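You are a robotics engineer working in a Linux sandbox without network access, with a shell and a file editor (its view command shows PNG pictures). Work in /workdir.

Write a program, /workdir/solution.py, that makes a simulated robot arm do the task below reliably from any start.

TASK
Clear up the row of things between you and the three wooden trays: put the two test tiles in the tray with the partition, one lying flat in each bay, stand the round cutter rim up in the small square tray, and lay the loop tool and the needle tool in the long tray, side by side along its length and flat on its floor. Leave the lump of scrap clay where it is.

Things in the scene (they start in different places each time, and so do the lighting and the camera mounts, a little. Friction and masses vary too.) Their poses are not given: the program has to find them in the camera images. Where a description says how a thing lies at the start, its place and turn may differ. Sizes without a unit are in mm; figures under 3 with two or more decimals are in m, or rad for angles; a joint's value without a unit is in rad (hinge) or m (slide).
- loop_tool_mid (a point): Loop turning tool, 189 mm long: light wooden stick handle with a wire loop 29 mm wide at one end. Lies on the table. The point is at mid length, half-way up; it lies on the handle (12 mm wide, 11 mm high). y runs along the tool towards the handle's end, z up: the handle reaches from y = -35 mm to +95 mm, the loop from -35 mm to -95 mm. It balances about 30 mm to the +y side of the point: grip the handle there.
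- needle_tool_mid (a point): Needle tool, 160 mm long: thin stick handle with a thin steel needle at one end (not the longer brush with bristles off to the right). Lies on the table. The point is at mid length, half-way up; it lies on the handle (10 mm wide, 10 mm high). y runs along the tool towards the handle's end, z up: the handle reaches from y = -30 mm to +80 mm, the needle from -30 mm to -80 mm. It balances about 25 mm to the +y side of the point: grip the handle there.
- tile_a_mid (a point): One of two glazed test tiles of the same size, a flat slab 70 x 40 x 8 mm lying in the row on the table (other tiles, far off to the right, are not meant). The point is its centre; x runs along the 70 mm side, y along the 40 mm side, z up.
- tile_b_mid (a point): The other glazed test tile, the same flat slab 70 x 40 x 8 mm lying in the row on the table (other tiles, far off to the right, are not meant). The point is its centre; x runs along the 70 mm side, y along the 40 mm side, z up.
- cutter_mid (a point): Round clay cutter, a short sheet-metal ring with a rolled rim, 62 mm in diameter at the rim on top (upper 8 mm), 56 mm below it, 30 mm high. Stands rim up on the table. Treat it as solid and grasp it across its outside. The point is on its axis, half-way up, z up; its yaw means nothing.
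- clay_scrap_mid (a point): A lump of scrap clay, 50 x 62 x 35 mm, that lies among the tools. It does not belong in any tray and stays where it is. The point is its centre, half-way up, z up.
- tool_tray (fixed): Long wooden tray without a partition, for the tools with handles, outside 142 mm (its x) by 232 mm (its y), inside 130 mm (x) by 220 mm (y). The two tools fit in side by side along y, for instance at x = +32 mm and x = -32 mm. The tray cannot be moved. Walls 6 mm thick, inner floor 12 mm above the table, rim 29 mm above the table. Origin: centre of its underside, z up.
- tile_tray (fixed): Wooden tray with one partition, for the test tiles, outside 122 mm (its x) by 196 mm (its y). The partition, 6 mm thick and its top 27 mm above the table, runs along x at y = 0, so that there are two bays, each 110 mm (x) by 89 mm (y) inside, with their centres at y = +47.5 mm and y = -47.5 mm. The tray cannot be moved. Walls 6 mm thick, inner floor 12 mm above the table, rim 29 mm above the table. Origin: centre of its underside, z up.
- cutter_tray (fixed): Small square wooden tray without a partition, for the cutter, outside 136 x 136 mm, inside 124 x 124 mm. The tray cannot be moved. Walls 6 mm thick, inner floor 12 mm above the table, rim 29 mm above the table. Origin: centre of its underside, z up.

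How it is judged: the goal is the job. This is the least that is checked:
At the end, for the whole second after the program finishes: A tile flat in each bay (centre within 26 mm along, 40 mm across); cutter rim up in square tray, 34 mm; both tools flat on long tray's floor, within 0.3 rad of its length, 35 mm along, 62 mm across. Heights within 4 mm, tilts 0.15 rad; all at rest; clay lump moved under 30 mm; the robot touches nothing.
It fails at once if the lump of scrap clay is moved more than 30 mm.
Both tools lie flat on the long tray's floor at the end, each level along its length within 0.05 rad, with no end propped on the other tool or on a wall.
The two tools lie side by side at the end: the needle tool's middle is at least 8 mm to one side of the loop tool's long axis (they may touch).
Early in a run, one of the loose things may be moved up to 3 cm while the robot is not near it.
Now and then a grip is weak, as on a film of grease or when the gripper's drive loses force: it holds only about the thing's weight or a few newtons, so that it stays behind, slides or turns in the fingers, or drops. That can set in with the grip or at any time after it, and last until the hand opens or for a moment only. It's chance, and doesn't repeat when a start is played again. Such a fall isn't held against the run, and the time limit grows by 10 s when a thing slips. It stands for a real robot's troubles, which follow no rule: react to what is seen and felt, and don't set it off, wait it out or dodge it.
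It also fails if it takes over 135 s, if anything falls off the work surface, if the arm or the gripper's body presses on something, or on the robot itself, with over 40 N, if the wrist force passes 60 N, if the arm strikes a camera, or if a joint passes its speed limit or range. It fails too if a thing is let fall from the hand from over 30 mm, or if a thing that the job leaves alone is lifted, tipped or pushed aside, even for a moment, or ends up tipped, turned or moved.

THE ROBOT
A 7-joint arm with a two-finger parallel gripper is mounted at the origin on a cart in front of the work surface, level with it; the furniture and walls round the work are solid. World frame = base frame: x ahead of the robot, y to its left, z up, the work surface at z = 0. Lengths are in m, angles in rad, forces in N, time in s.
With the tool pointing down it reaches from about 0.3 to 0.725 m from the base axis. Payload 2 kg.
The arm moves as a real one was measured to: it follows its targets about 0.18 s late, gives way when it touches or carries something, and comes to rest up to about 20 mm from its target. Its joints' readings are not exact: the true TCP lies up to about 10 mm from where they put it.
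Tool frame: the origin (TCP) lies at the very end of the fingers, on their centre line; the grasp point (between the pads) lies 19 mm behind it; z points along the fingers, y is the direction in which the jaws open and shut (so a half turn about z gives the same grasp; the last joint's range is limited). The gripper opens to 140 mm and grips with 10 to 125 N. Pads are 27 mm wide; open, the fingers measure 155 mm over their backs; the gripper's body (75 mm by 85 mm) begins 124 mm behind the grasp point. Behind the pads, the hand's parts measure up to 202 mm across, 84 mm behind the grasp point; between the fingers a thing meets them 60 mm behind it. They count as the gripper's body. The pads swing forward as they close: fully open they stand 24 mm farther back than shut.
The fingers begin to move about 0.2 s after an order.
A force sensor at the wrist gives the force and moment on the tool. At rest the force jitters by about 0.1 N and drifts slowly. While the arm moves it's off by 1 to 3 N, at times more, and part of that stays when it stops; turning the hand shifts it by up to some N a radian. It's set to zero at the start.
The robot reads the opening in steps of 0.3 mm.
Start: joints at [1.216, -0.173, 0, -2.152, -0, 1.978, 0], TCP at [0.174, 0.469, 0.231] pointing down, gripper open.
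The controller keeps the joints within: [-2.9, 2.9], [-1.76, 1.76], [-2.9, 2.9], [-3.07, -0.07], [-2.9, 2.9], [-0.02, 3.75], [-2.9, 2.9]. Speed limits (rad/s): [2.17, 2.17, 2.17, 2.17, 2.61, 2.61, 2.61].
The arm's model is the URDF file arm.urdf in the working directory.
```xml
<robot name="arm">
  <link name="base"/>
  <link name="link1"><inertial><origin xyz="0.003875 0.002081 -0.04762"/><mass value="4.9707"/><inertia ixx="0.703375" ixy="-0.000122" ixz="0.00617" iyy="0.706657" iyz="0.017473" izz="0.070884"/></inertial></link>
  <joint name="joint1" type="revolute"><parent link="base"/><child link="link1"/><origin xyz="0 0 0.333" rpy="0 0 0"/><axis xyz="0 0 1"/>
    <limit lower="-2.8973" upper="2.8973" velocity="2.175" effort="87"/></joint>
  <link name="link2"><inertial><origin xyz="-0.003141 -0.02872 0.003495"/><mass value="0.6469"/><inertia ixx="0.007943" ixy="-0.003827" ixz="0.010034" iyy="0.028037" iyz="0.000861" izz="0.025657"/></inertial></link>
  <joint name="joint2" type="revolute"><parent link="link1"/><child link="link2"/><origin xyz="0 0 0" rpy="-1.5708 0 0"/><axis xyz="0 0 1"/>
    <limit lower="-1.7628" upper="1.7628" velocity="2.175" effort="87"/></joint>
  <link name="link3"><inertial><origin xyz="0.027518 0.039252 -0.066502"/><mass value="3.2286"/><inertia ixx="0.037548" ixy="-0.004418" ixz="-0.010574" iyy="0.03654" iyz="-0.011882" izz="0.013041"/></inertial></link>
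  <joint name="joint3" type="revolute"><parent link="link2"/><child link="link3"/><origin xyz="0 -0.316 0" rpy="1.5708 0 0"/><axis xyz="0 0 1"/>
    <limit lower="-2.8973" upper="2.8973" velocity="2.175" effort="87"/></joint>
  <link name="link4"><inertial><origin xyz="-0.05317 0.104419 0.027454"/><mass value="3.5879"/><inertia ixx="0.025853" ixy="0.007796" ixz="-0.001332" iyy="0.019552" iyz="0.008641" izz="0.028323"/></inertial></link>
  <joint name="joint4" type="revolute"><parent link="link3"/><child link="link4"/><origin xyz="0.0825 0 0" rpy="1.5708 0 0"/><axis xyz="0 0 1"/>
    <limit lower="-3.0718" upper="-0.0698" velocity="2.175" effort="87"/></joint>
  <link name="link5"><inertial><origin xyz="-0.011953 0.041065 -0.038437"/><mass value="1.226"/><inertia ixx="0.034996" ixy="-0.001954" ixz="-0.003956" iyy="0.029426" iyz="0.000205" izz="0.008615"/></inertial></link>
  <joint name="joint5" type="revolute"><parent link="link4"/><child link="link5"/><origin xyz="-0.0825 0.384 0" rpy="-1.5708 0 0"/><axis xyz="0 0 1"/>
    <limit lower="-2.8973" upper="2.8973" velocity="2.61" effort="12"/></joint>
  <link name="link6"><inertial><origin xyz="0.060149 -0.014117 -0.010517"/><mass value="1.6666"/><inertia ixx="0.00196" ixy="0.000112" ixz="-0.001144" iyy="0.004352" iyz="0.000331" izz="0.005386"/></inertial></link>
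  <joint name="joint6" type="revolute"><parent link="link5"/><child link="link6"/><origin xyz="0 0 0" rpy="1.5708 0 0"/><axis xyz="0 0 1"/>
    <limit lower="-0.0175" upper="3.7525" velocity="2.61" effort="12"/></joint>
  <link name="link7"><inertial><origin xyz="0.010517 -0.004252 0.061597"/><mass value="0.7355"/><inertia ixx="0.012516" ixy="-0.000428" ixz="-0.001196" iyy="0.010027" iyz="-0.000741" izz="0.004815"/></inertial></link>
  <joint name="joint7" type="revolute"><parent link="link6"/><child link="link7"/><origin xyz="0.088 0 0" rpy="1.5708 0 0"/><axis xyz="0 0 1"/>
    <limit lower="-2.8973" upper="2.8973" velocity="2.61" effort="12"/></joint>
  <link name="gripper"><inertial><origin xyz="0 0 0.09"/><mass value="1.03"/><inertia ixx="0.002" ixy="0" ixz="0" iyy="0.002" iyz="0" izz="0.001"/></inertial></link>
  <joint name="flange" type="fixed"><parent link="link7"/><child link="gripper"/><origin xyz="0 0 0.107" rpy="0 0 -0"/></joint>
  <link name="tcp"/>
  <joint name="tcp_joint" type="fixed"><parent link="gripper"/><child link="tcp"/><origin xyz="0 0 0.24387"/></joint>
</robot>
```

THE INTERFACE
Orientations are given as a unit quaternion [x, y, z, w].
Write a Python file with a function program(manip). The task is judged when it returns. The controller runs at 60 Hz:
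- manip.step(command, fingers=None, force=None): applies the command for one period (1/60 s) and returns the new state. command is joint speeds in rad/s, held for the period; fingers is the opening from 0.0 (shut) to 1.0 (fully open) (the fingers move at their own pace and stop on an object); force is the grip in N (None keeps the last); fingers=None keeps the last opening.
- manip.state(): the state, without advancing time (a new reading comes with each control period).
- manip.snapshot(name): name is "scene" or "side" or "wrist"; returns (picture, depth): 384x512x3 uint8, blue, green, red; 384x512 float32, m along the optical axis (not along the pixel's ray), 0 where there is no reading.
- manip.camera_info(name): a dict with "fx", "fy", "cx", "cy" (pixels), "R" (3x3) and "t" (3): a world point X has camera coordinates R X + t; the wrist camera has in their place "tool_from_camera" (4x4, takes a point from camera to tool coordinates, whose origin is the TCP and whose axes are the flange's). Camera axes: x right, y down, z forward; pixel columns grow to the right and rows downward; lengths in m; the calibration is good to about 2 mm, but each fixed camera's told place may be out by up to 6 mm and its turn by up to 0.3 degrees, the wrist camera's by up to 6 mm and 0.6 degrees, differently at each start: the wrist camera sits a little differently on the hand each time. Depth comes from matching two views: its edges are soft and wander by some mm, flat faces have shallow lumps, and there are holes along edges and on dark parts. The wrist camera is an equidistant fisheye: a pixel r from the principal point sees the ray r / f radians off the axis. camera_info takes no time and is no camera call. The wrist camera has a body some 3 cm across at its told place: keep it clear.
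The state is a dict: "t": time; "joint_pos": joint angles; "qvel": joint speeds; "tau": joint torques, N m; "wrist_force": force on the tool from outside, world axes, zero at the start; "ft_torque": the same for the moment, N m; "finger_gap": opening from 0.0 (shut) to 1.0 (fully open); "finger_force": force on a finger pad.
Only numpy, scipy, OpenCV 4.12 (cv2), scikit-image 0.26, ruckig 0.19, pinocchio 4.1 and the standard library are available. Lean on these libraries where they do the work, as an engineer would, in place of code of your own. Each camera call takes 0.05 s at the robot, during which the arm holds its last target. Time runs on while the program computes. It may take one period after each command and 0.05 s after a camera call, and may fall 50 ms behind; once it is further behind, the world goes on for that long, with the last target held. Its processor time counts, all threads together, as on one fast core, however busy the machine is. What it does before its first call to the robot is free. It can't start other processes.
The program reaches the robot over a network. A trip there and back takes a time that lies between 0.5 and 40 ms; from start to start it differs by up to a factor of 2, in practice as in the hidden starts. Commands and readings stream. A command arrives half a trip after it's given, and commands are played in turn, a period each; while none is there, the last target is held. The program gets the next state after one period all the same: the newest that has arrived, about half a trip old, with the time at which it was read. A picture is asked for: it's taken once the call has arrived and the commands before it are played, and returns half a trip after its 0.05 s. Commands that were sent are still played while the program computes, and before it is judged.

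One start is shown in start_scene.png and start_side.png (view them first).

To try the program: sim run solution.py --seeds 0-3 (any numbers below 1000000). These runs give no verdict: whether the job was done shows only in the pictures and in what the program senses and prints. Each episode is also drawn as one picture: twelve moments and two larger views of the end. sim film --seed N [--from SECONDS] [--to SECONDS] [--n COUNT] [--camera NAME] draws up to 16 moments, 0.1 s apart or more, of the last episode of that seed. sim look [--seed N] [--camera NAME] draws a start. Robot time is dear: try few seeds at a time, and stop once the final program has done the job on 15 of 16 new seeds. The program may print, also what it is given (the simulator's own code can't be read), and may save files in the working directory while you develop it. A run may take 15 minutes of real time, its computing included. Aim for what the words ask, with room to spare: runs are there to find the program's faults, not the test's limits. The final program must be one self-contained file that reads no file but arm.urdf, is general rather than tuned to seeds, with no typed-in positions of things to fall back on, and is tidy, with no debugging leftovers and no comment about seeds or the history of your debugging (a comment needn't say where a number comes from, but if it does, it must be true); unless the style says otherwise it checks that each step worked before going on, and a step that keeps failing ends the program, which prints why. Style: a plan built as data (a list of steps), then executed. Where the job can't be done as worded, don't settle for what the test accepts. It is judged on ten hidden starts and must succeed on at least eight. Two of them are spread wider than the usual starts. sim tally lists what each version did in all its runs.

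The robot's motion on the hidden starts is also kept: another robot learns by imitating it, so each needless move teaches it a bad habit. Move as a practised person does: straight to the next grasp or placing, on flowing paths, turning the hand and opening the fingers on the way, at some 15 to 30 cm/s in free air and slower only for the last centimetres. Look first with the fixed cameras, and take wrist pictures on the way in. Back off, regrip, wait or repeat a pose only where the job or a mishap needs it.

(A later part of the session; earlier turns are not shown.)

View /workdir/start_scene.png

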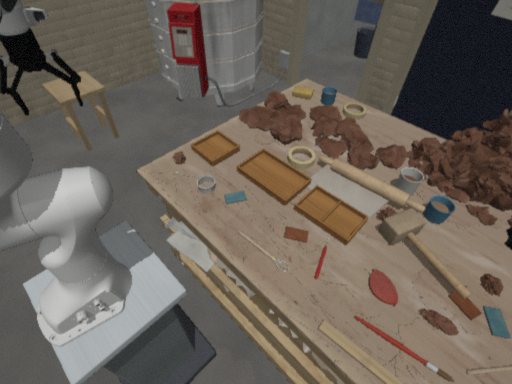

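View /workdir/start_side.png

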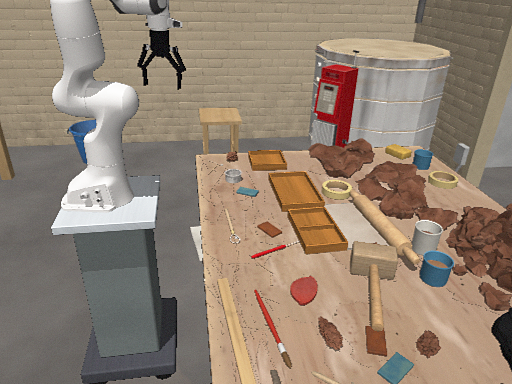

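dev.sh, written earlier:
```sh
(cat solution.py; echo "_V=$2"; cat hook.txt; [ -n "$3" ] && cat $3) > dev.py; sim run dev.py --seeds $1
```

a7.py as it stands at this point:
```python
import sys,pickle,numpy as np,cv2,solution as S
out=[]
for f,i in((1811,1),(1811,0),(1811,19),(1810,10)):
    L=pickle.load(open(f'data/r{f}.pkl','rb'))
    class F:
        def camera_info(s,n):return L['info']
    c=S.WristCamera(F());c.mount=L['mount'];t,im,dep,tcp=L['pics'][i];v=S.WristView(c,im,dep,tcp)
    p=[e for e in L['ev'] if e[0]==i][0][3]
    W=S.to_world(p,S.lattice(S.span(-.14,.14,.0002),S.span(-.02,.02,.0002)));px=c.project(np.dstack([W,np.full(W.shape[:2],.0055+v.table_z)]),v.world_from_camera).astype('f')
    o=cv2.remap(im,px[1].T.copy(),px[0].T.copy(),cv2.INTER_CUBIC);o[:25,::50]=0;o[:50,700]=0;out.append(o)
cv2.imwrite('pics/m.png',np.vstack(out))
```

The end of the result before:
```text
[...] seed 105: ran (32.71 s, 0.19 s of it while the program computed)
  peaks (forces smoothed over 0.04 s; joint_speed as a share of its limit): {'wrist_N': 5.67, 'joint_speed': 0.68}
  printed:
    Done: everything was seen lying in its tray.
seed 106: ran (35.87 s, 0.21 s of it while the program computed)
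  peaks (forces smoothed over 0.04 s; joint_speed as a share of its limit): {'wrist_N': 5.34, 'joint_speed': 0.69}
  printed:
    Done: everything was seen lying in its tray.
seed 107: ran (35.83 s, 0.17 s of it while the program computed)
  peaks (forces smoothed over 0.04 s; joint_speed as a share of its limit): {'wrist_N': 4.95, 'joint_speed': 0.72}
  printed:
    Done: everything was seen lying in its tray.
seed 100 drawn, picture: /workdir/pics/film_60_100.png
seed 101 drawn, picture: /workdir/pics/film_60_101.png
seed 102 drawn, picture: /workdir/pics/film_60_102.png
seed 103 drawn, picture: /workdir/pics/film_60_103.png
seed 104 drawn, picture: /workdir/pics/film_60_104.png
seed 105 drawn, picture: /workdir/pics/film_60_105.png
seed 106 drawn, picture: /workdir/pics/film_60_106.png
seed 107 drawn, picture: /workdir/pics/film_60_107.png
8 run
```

```bash
cd /workdir; cat > ends.py <<'E'
import sys,cv2,numpy as np,glob
o=[]
for s in range(int(sys.argv[1]),int(sys.argv[2])+1):
    f=sorted(glob.glob(f'pics/film_*_{s}.png'),key=lambda x:int(x.split('_')[1]))[-1];im=cv2.imread(f)
    a=cv2.resize(im[675:,:600],None,fx=.85,fy=.85);b=cv2.resize(im[830:1020,800:1050],(504,a.shape[0]),interpolation=cv2.INTER_CUBIC);x=np.hstack([a,b]);cv2.putText(x,str(s),(430,30),0,1,(0,255,0),2);o.append(x)
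cv2.imwrite('pics/m.png',np.vstack([np.hstack(o[i:i+2]) for i in range(0,len(o),2)]))
E
python ends.py 100 107
```

View /workdir/pics/m.png

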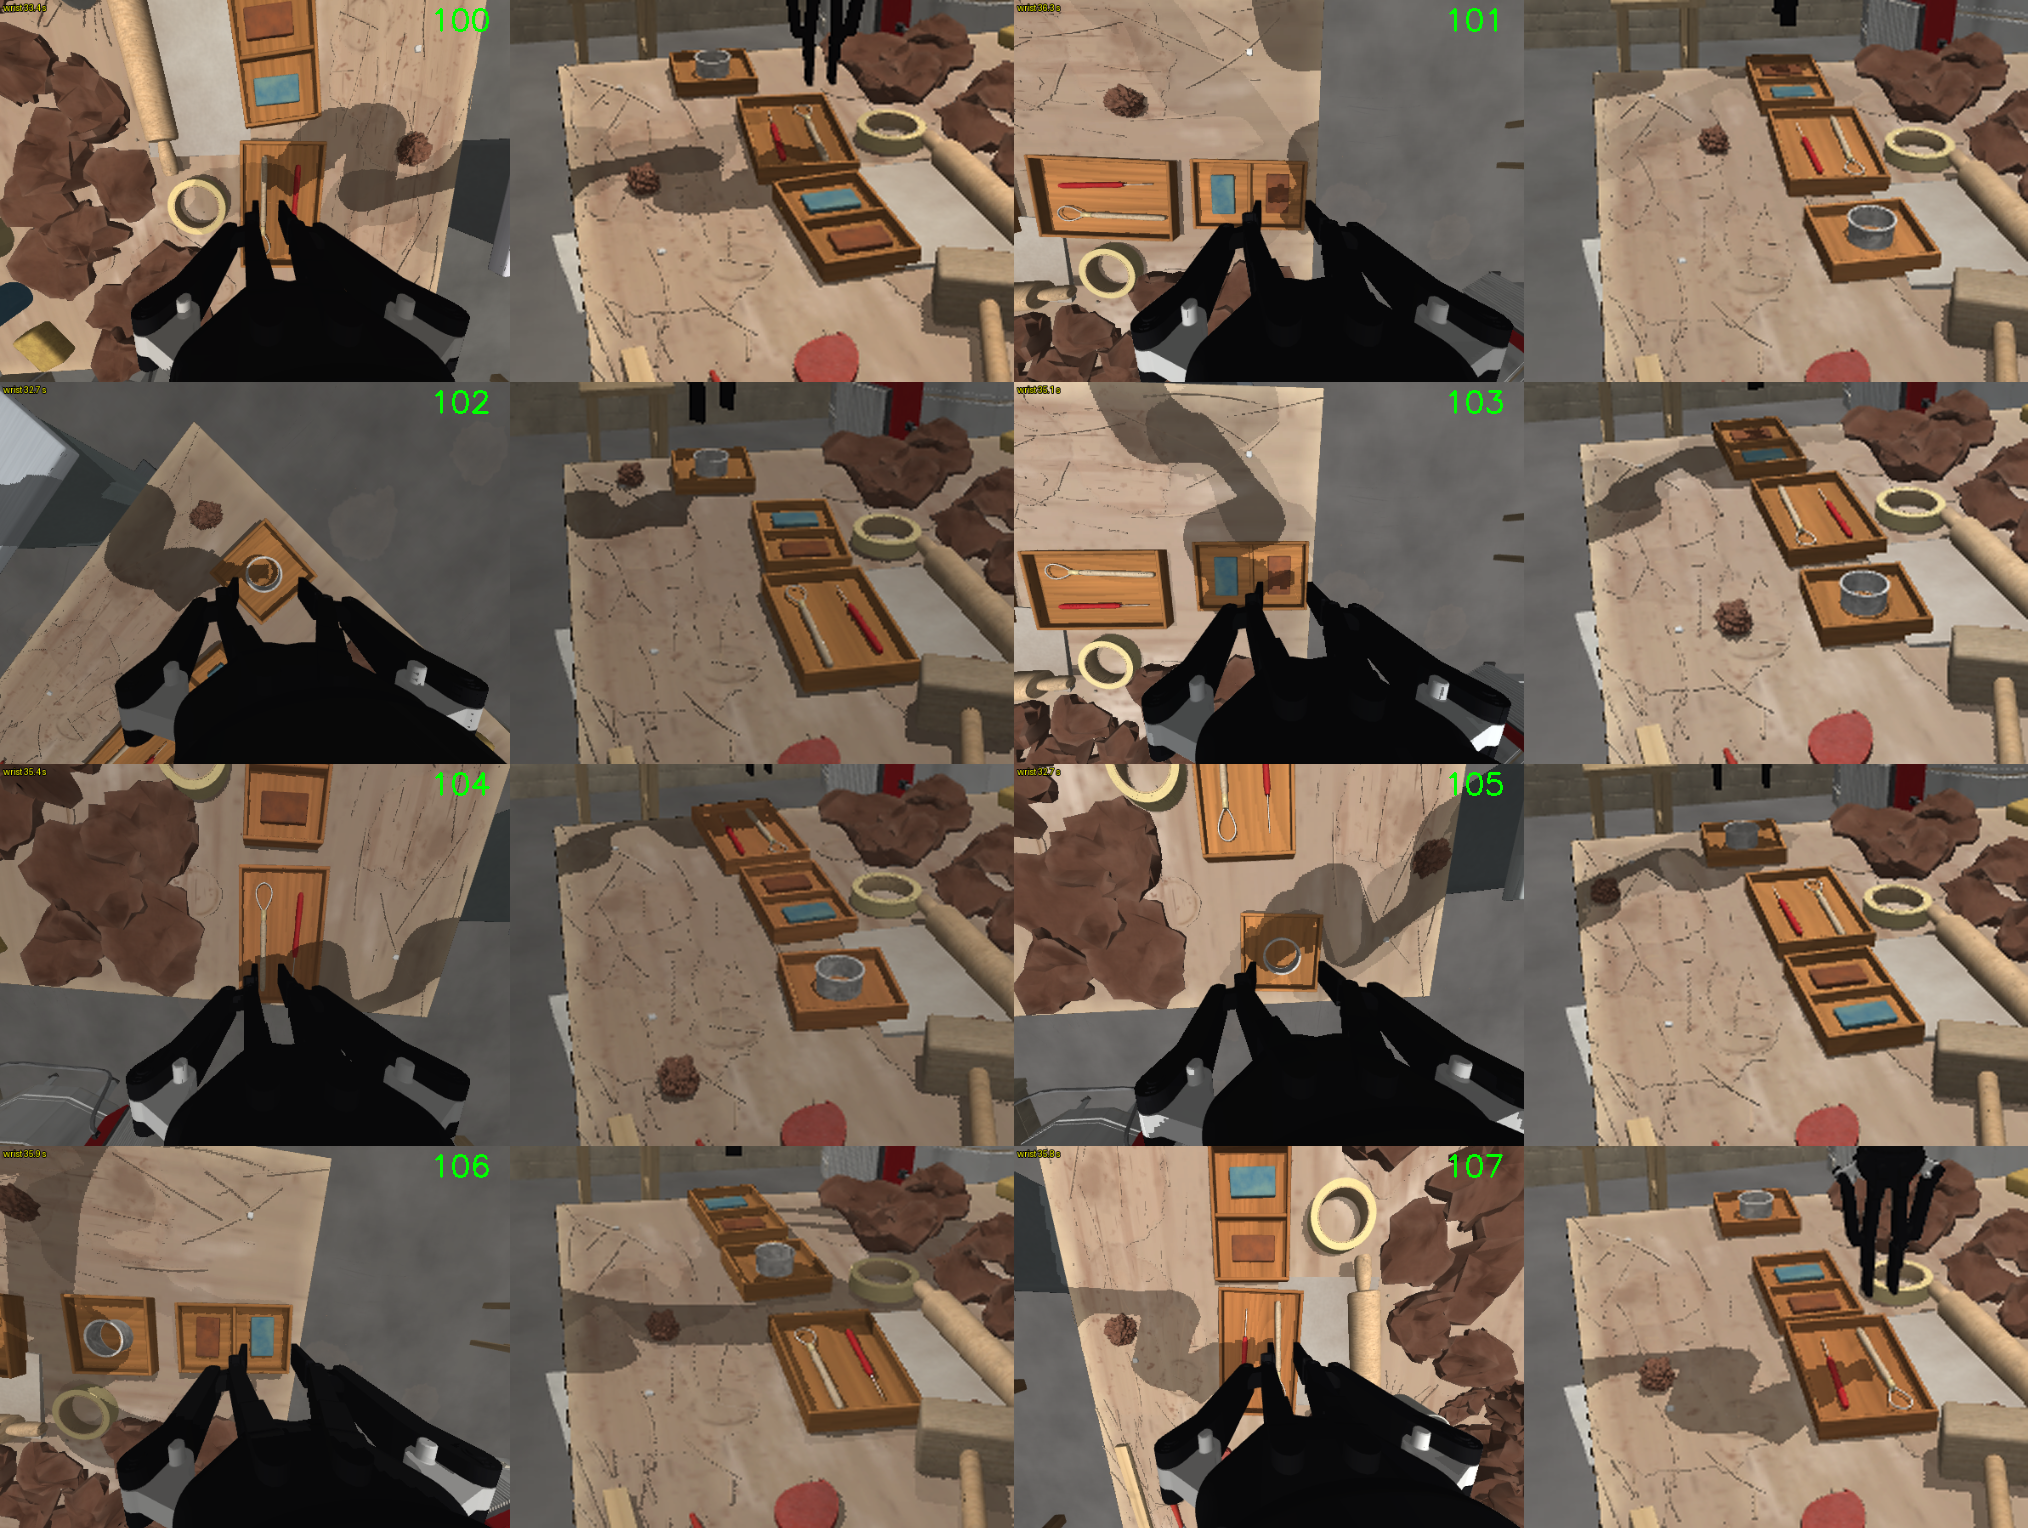

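```bash
cd /workdir; sed -i 's/^_ND=.*/_ND=lambda t:1/; /^MAX_TRIES/d; s/_rng.uniform(.05,.2)/_rng.uniform(.09,.2)/' drop.txt; bash dev.sh 20-22 0 drop.txt | grep -v " took \| ok err"; python ends.py 20 21
```

```text
seed 20: ran (52.82 s, 0.28 s of it while the program computed)
  peaks (forces smoothed over 0.04 s; joint_speed as a share of its limit): {'wrist_N': 13.6, 'joint_speed': 0.62}
  printed:
    [0.43, 0.65, 0.59, 0.84, 0.89, 0.48, 0.77, 0.73]
       DROP needle tool 5.7 0.2
    6.1 s, carry needle tool: it slipped out of the fingers
    11.7 put at24.6 pressTrue
       DROP brown tile 17.0 0.19
    17.4 s, carry brown tile: it slipped out of the fingers
       hold #14 None
    22.2 put at23.4 pressTrue
       DROP loop tool 27.4 0.1
    27.8 s, carry loop tool: it slipped out of the fingers
       DROP cutter 33.0 0.16
    33.5 s, carry cutter: it slipped out of the fingers
    39.1 put at27.5 pressTrue
       DROP blue tile 43.8 0.2
    44.2 s, carry blue tile: it slipped out of the fingers
    Done: everything was seen lying in its tray.
    trip 0.002 file 3174
seed 21: ran (50.91 s, 0.28 s of it while the program computed)
  peaks (forces smoothed over 0.04 s; joint_speed as a share of its limit): {'wrist_N': 12.03, 'joint_speed': 0.76}
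  printed:
    [0.38, 0.58, 0.61, 0.88, 0.86, 0.66, 0.83, 0.4]
       DROP cutter 5.9 0.12
    6.3 s, carry cutter: it slipped out of the fingers
       DROP needle tool 10.9 0.2
    11.3 s, carry needle tool: it slipped out of the fingers
       DROP brown tile 22.7 0.16
    23.2 s, carry brown tile: it slipped out of the fingers
       DROP blue tile 33.4 0.12
    33.8 s, carry blue tile: it slipped out of the fingers
       DROP loop tool 43.3 0.17
    43.7 s, carry loop tool: it slipped out of the fingers
       vote #32 -0.16 (had 0.87)
    Done: everything was seen lying in its tray.
    trip 0.004 file 3176
seed 22: ran (43.76 s, 0.27 s of it while the program computed)
  peaks (forces smoothed over 0.04 s; joint_speed as a share of its limit): {'wrist_N': 7.22, 'joint_speed': 0.62}
  printed:
    [0.5, 0.56, 0.59, 0.84, 0.87, 0.72, 0.72, 0.47]
       DROP cutter 5.3 0.09
    5.7 s, carry cutter: it slipped out of the fingers
       vote #7 -0.16 (had 1.00)
       DROP loop tool 10.6 0.13
    11.0 s, carry loop tool: it slipped out of the fingers
       DROP needle tool 20.6 0.18
       hold #14 None
    20.9 s, carry needle tool: it slipped out of the fingers
       DROP brown tile 31.2 0.1
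    31.6 s, carry brown tile: it slipped out of the fingers
       DROP blue tile 36.0 0.13
    36.4 s, carry blue tile: it slipped out of the fingers
    41.4 put at16.8 pressTrue
    Done: everything was seen lying in its tray.
    trip 0.004 file 3182
seed 20 drawn, picture: /workdir/pics/film_63_20.png
seed 21 drawn, picture: /workdir/pics/film_63_21.png
seed 22 drawn, picture: /workdir/pics/film_63_22.png
3 run
```

```bash
cd /workdir; cp pics/m.png pics/w.png; sim run solution.py --seeds 108-115 | grep -v drawn; python ends.py 108 115; sim tally solution.py | tail -20
```

View /workdir/pics/m.png

View /workdir/pics/w.png

```text
seed 108: ran (33.47 s, 0.25 s of it while the program computed)
  peaks (forces smoothed over 0.04 s; joint_speed as a share of its limit): {'wrist_N': 5.11, 'joint_speed': 0.58}
  printed:
    Done: everything was seen lying in its tray.
seed 109: ran (37.53 s, 0.23 s of it while the program computed)
  peaks (forces smoothed over 0.04 s; joint_speed as a share of its limit): {'wrist_N': 5.86, 'joint_speed': 0.66}
  printed:
    9.2 s, carry blue tile: it slipped out of the fingers
    Done: everything was seen lying in its tray.
seed 110: ran (35.28 s, 0.24 s of it while the program computed)
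  peaks (forces smoothed over 0.04 s; joint_speed as a share of its limit): {'wrist_N': 5.67, 'joint_speed': 0.7}
  printed:
    Done: everything was seen lying in its tray.
seed 111: ran (34.43 s, 0.24 s of it while the program computed)
  peaks (forces smoothed over 0.04 s; joint_speed as a share of its limit): {'wrist_N': 5.61, 'joint_speed': 0.78}
  printed:
    Done: everything was seen lying in its tray.
seed 112: ran (38.18 s, 0.22 s of it while the program computed)
  peaks (forces smoothed over 0.04 s; joint_speed as a share of its limit): {'wrist_N': 7.76, 'joint_speed': 0.64}
  printed:
    17.5 s, carry brown tile: it slipped out of the fingers
    Done: everything was seen lying in its tray.
seed 113: ran (38.46 s, 0.22 s of it while the program computed)
  peaks (forces smoothed over 0.04 s; joint_speed as a share of its limit): {'wrist_N': 5.67, 'joint_speed': 0.77}
  printed:
    24.4 s, carry cutter: it slipped out of the fingers
    Done: everything was seen lying in its tray.
seed 114: ran (36.04 s, 0.23 s of it while the program computed)
  peaks (forces smoothed over 0.04 s; joint_speed as a share of its limit): {'wrist_N': 6.05, 'joint_speed': 0.74}
  printed:
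    Done: everything was seen lying in its tray.
seed 115: ran (35.92 s, 0.19 s of it while the program computed)
  peaks (forces smoothed over 0.04 s; joint_speed as a share of its limit): {'wrist_N': 6.82, 'joint_speed': 0.77}
  printed:
    Done: everything was seen lying in its tray.
8 run
versions 1-2: 3 runs
version 3, grab.py: 20 runs, on seeds 0-19; peak wrist force 0 N, highest fall 0 mm, largest shift of a thing to be left alone 0 mm
version 4, e2.py: 2 runs, on seeds 3-4; peak wrist force 16 N, highest fall 0 mm, largest shift of a thing to be left alone 0 mm
version 5, dev.py: 2 runs, on seeds 0-1; peak wrist force 14 N, highest fall 1 mm, largest shift of a thing to be left alone 0 mm
version 6, dev.py: 2 runs, on seeds 0-1; peak wrist force 12 N, highest fall 1 mm, largest shift of a thing to be left alone 0 mm
version 7, dev.py: 4 runs, on seeds 0-3; peak wrist force 9 N, highest fall 0 mm, largest shift of a thing to be left alone 0 mm
version 8, dev.py: 4 runs, on seeds 4-7; peak wrist force 26 N, highest fall 27 mm, largest shift of a thing to be left alone 0 mm
version 9, dev.py: 4 runs, on seeds 8-11; peak wrist force 11 N, highest fall 35 mm, largest shift of a thing to be left alone 0 mm
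version 10, dev.py: 8 runs, on seeds 12-19; peak wrist force 10 N, highest fall 1 mm, largest shift of a thing to be left alone 0 mm
version 11, dev.py: 1 runs, on seeds 12; peak wrist force 5 N, highest fall 0 mm, largest shift of a thing to be left alone 0 mm
version 12, dev.py: 2 runs, on seeds 9,14; peak wrist force 6 N, highest fall 0 mm, largest shift of a thing to be left alone 0 mm
version 13, solution.py as it stands: 16 runs, on seeds 100-115; peak wrist force 8 N, highest fall 0 mm, largest shift of a thing to be left alone 0 mm
version 14, dev.py: 3 runs, on seeds 20-22; peak wrist force 14 N, highest fall 29 mm, largest shift of a thing to be left alone 0 mm
```

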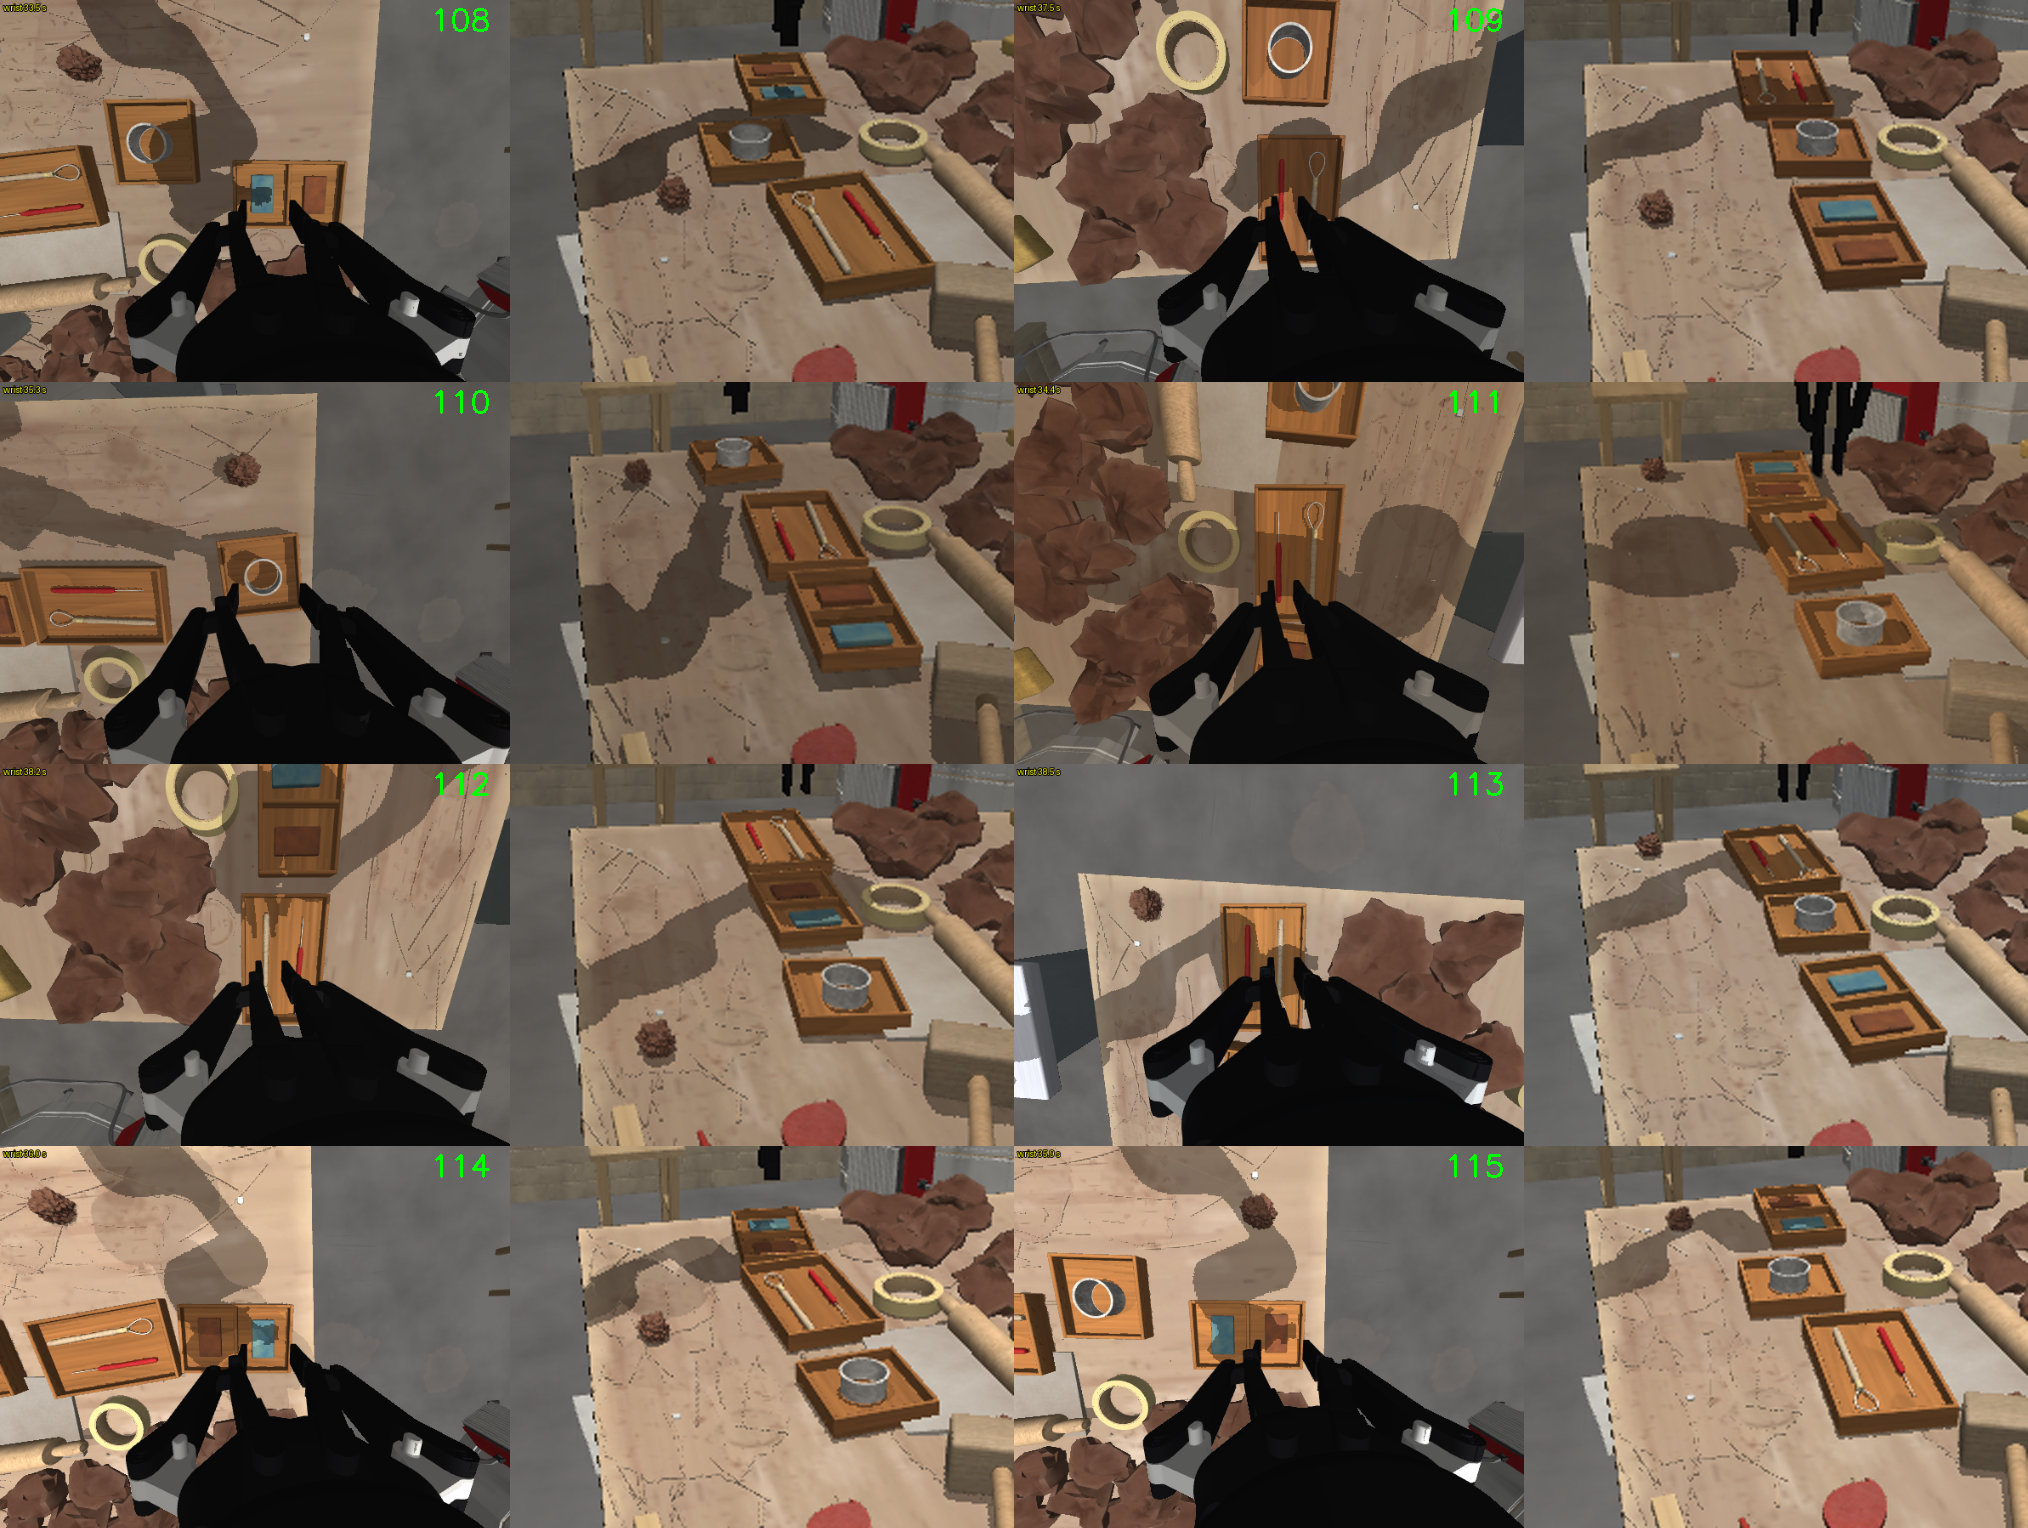

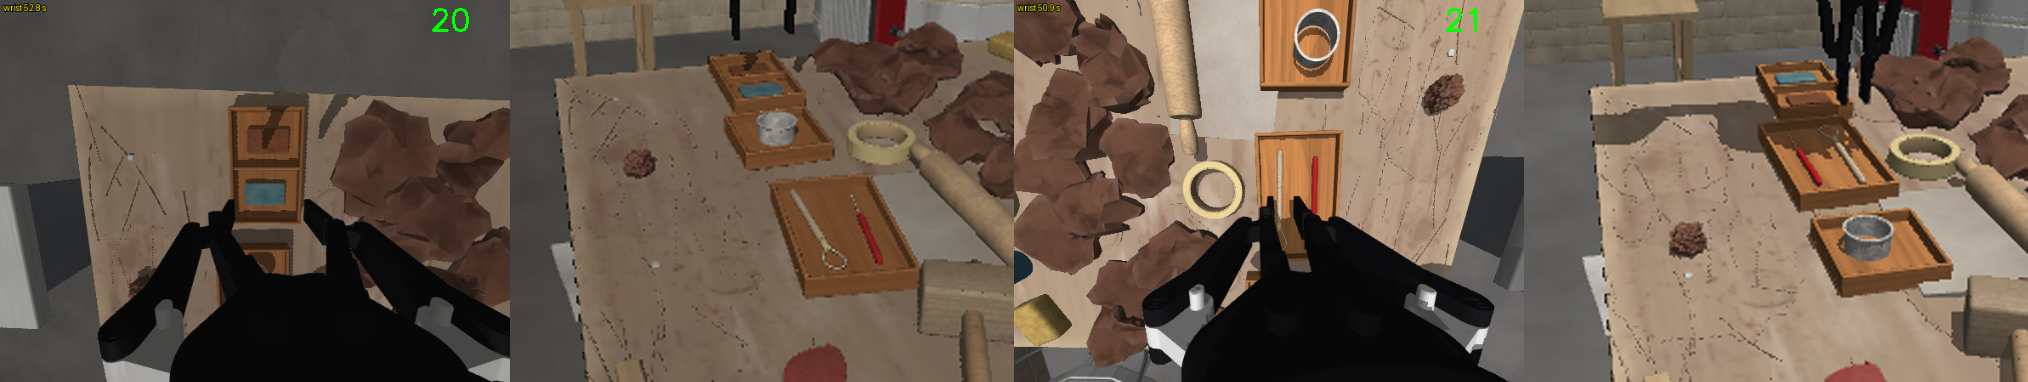

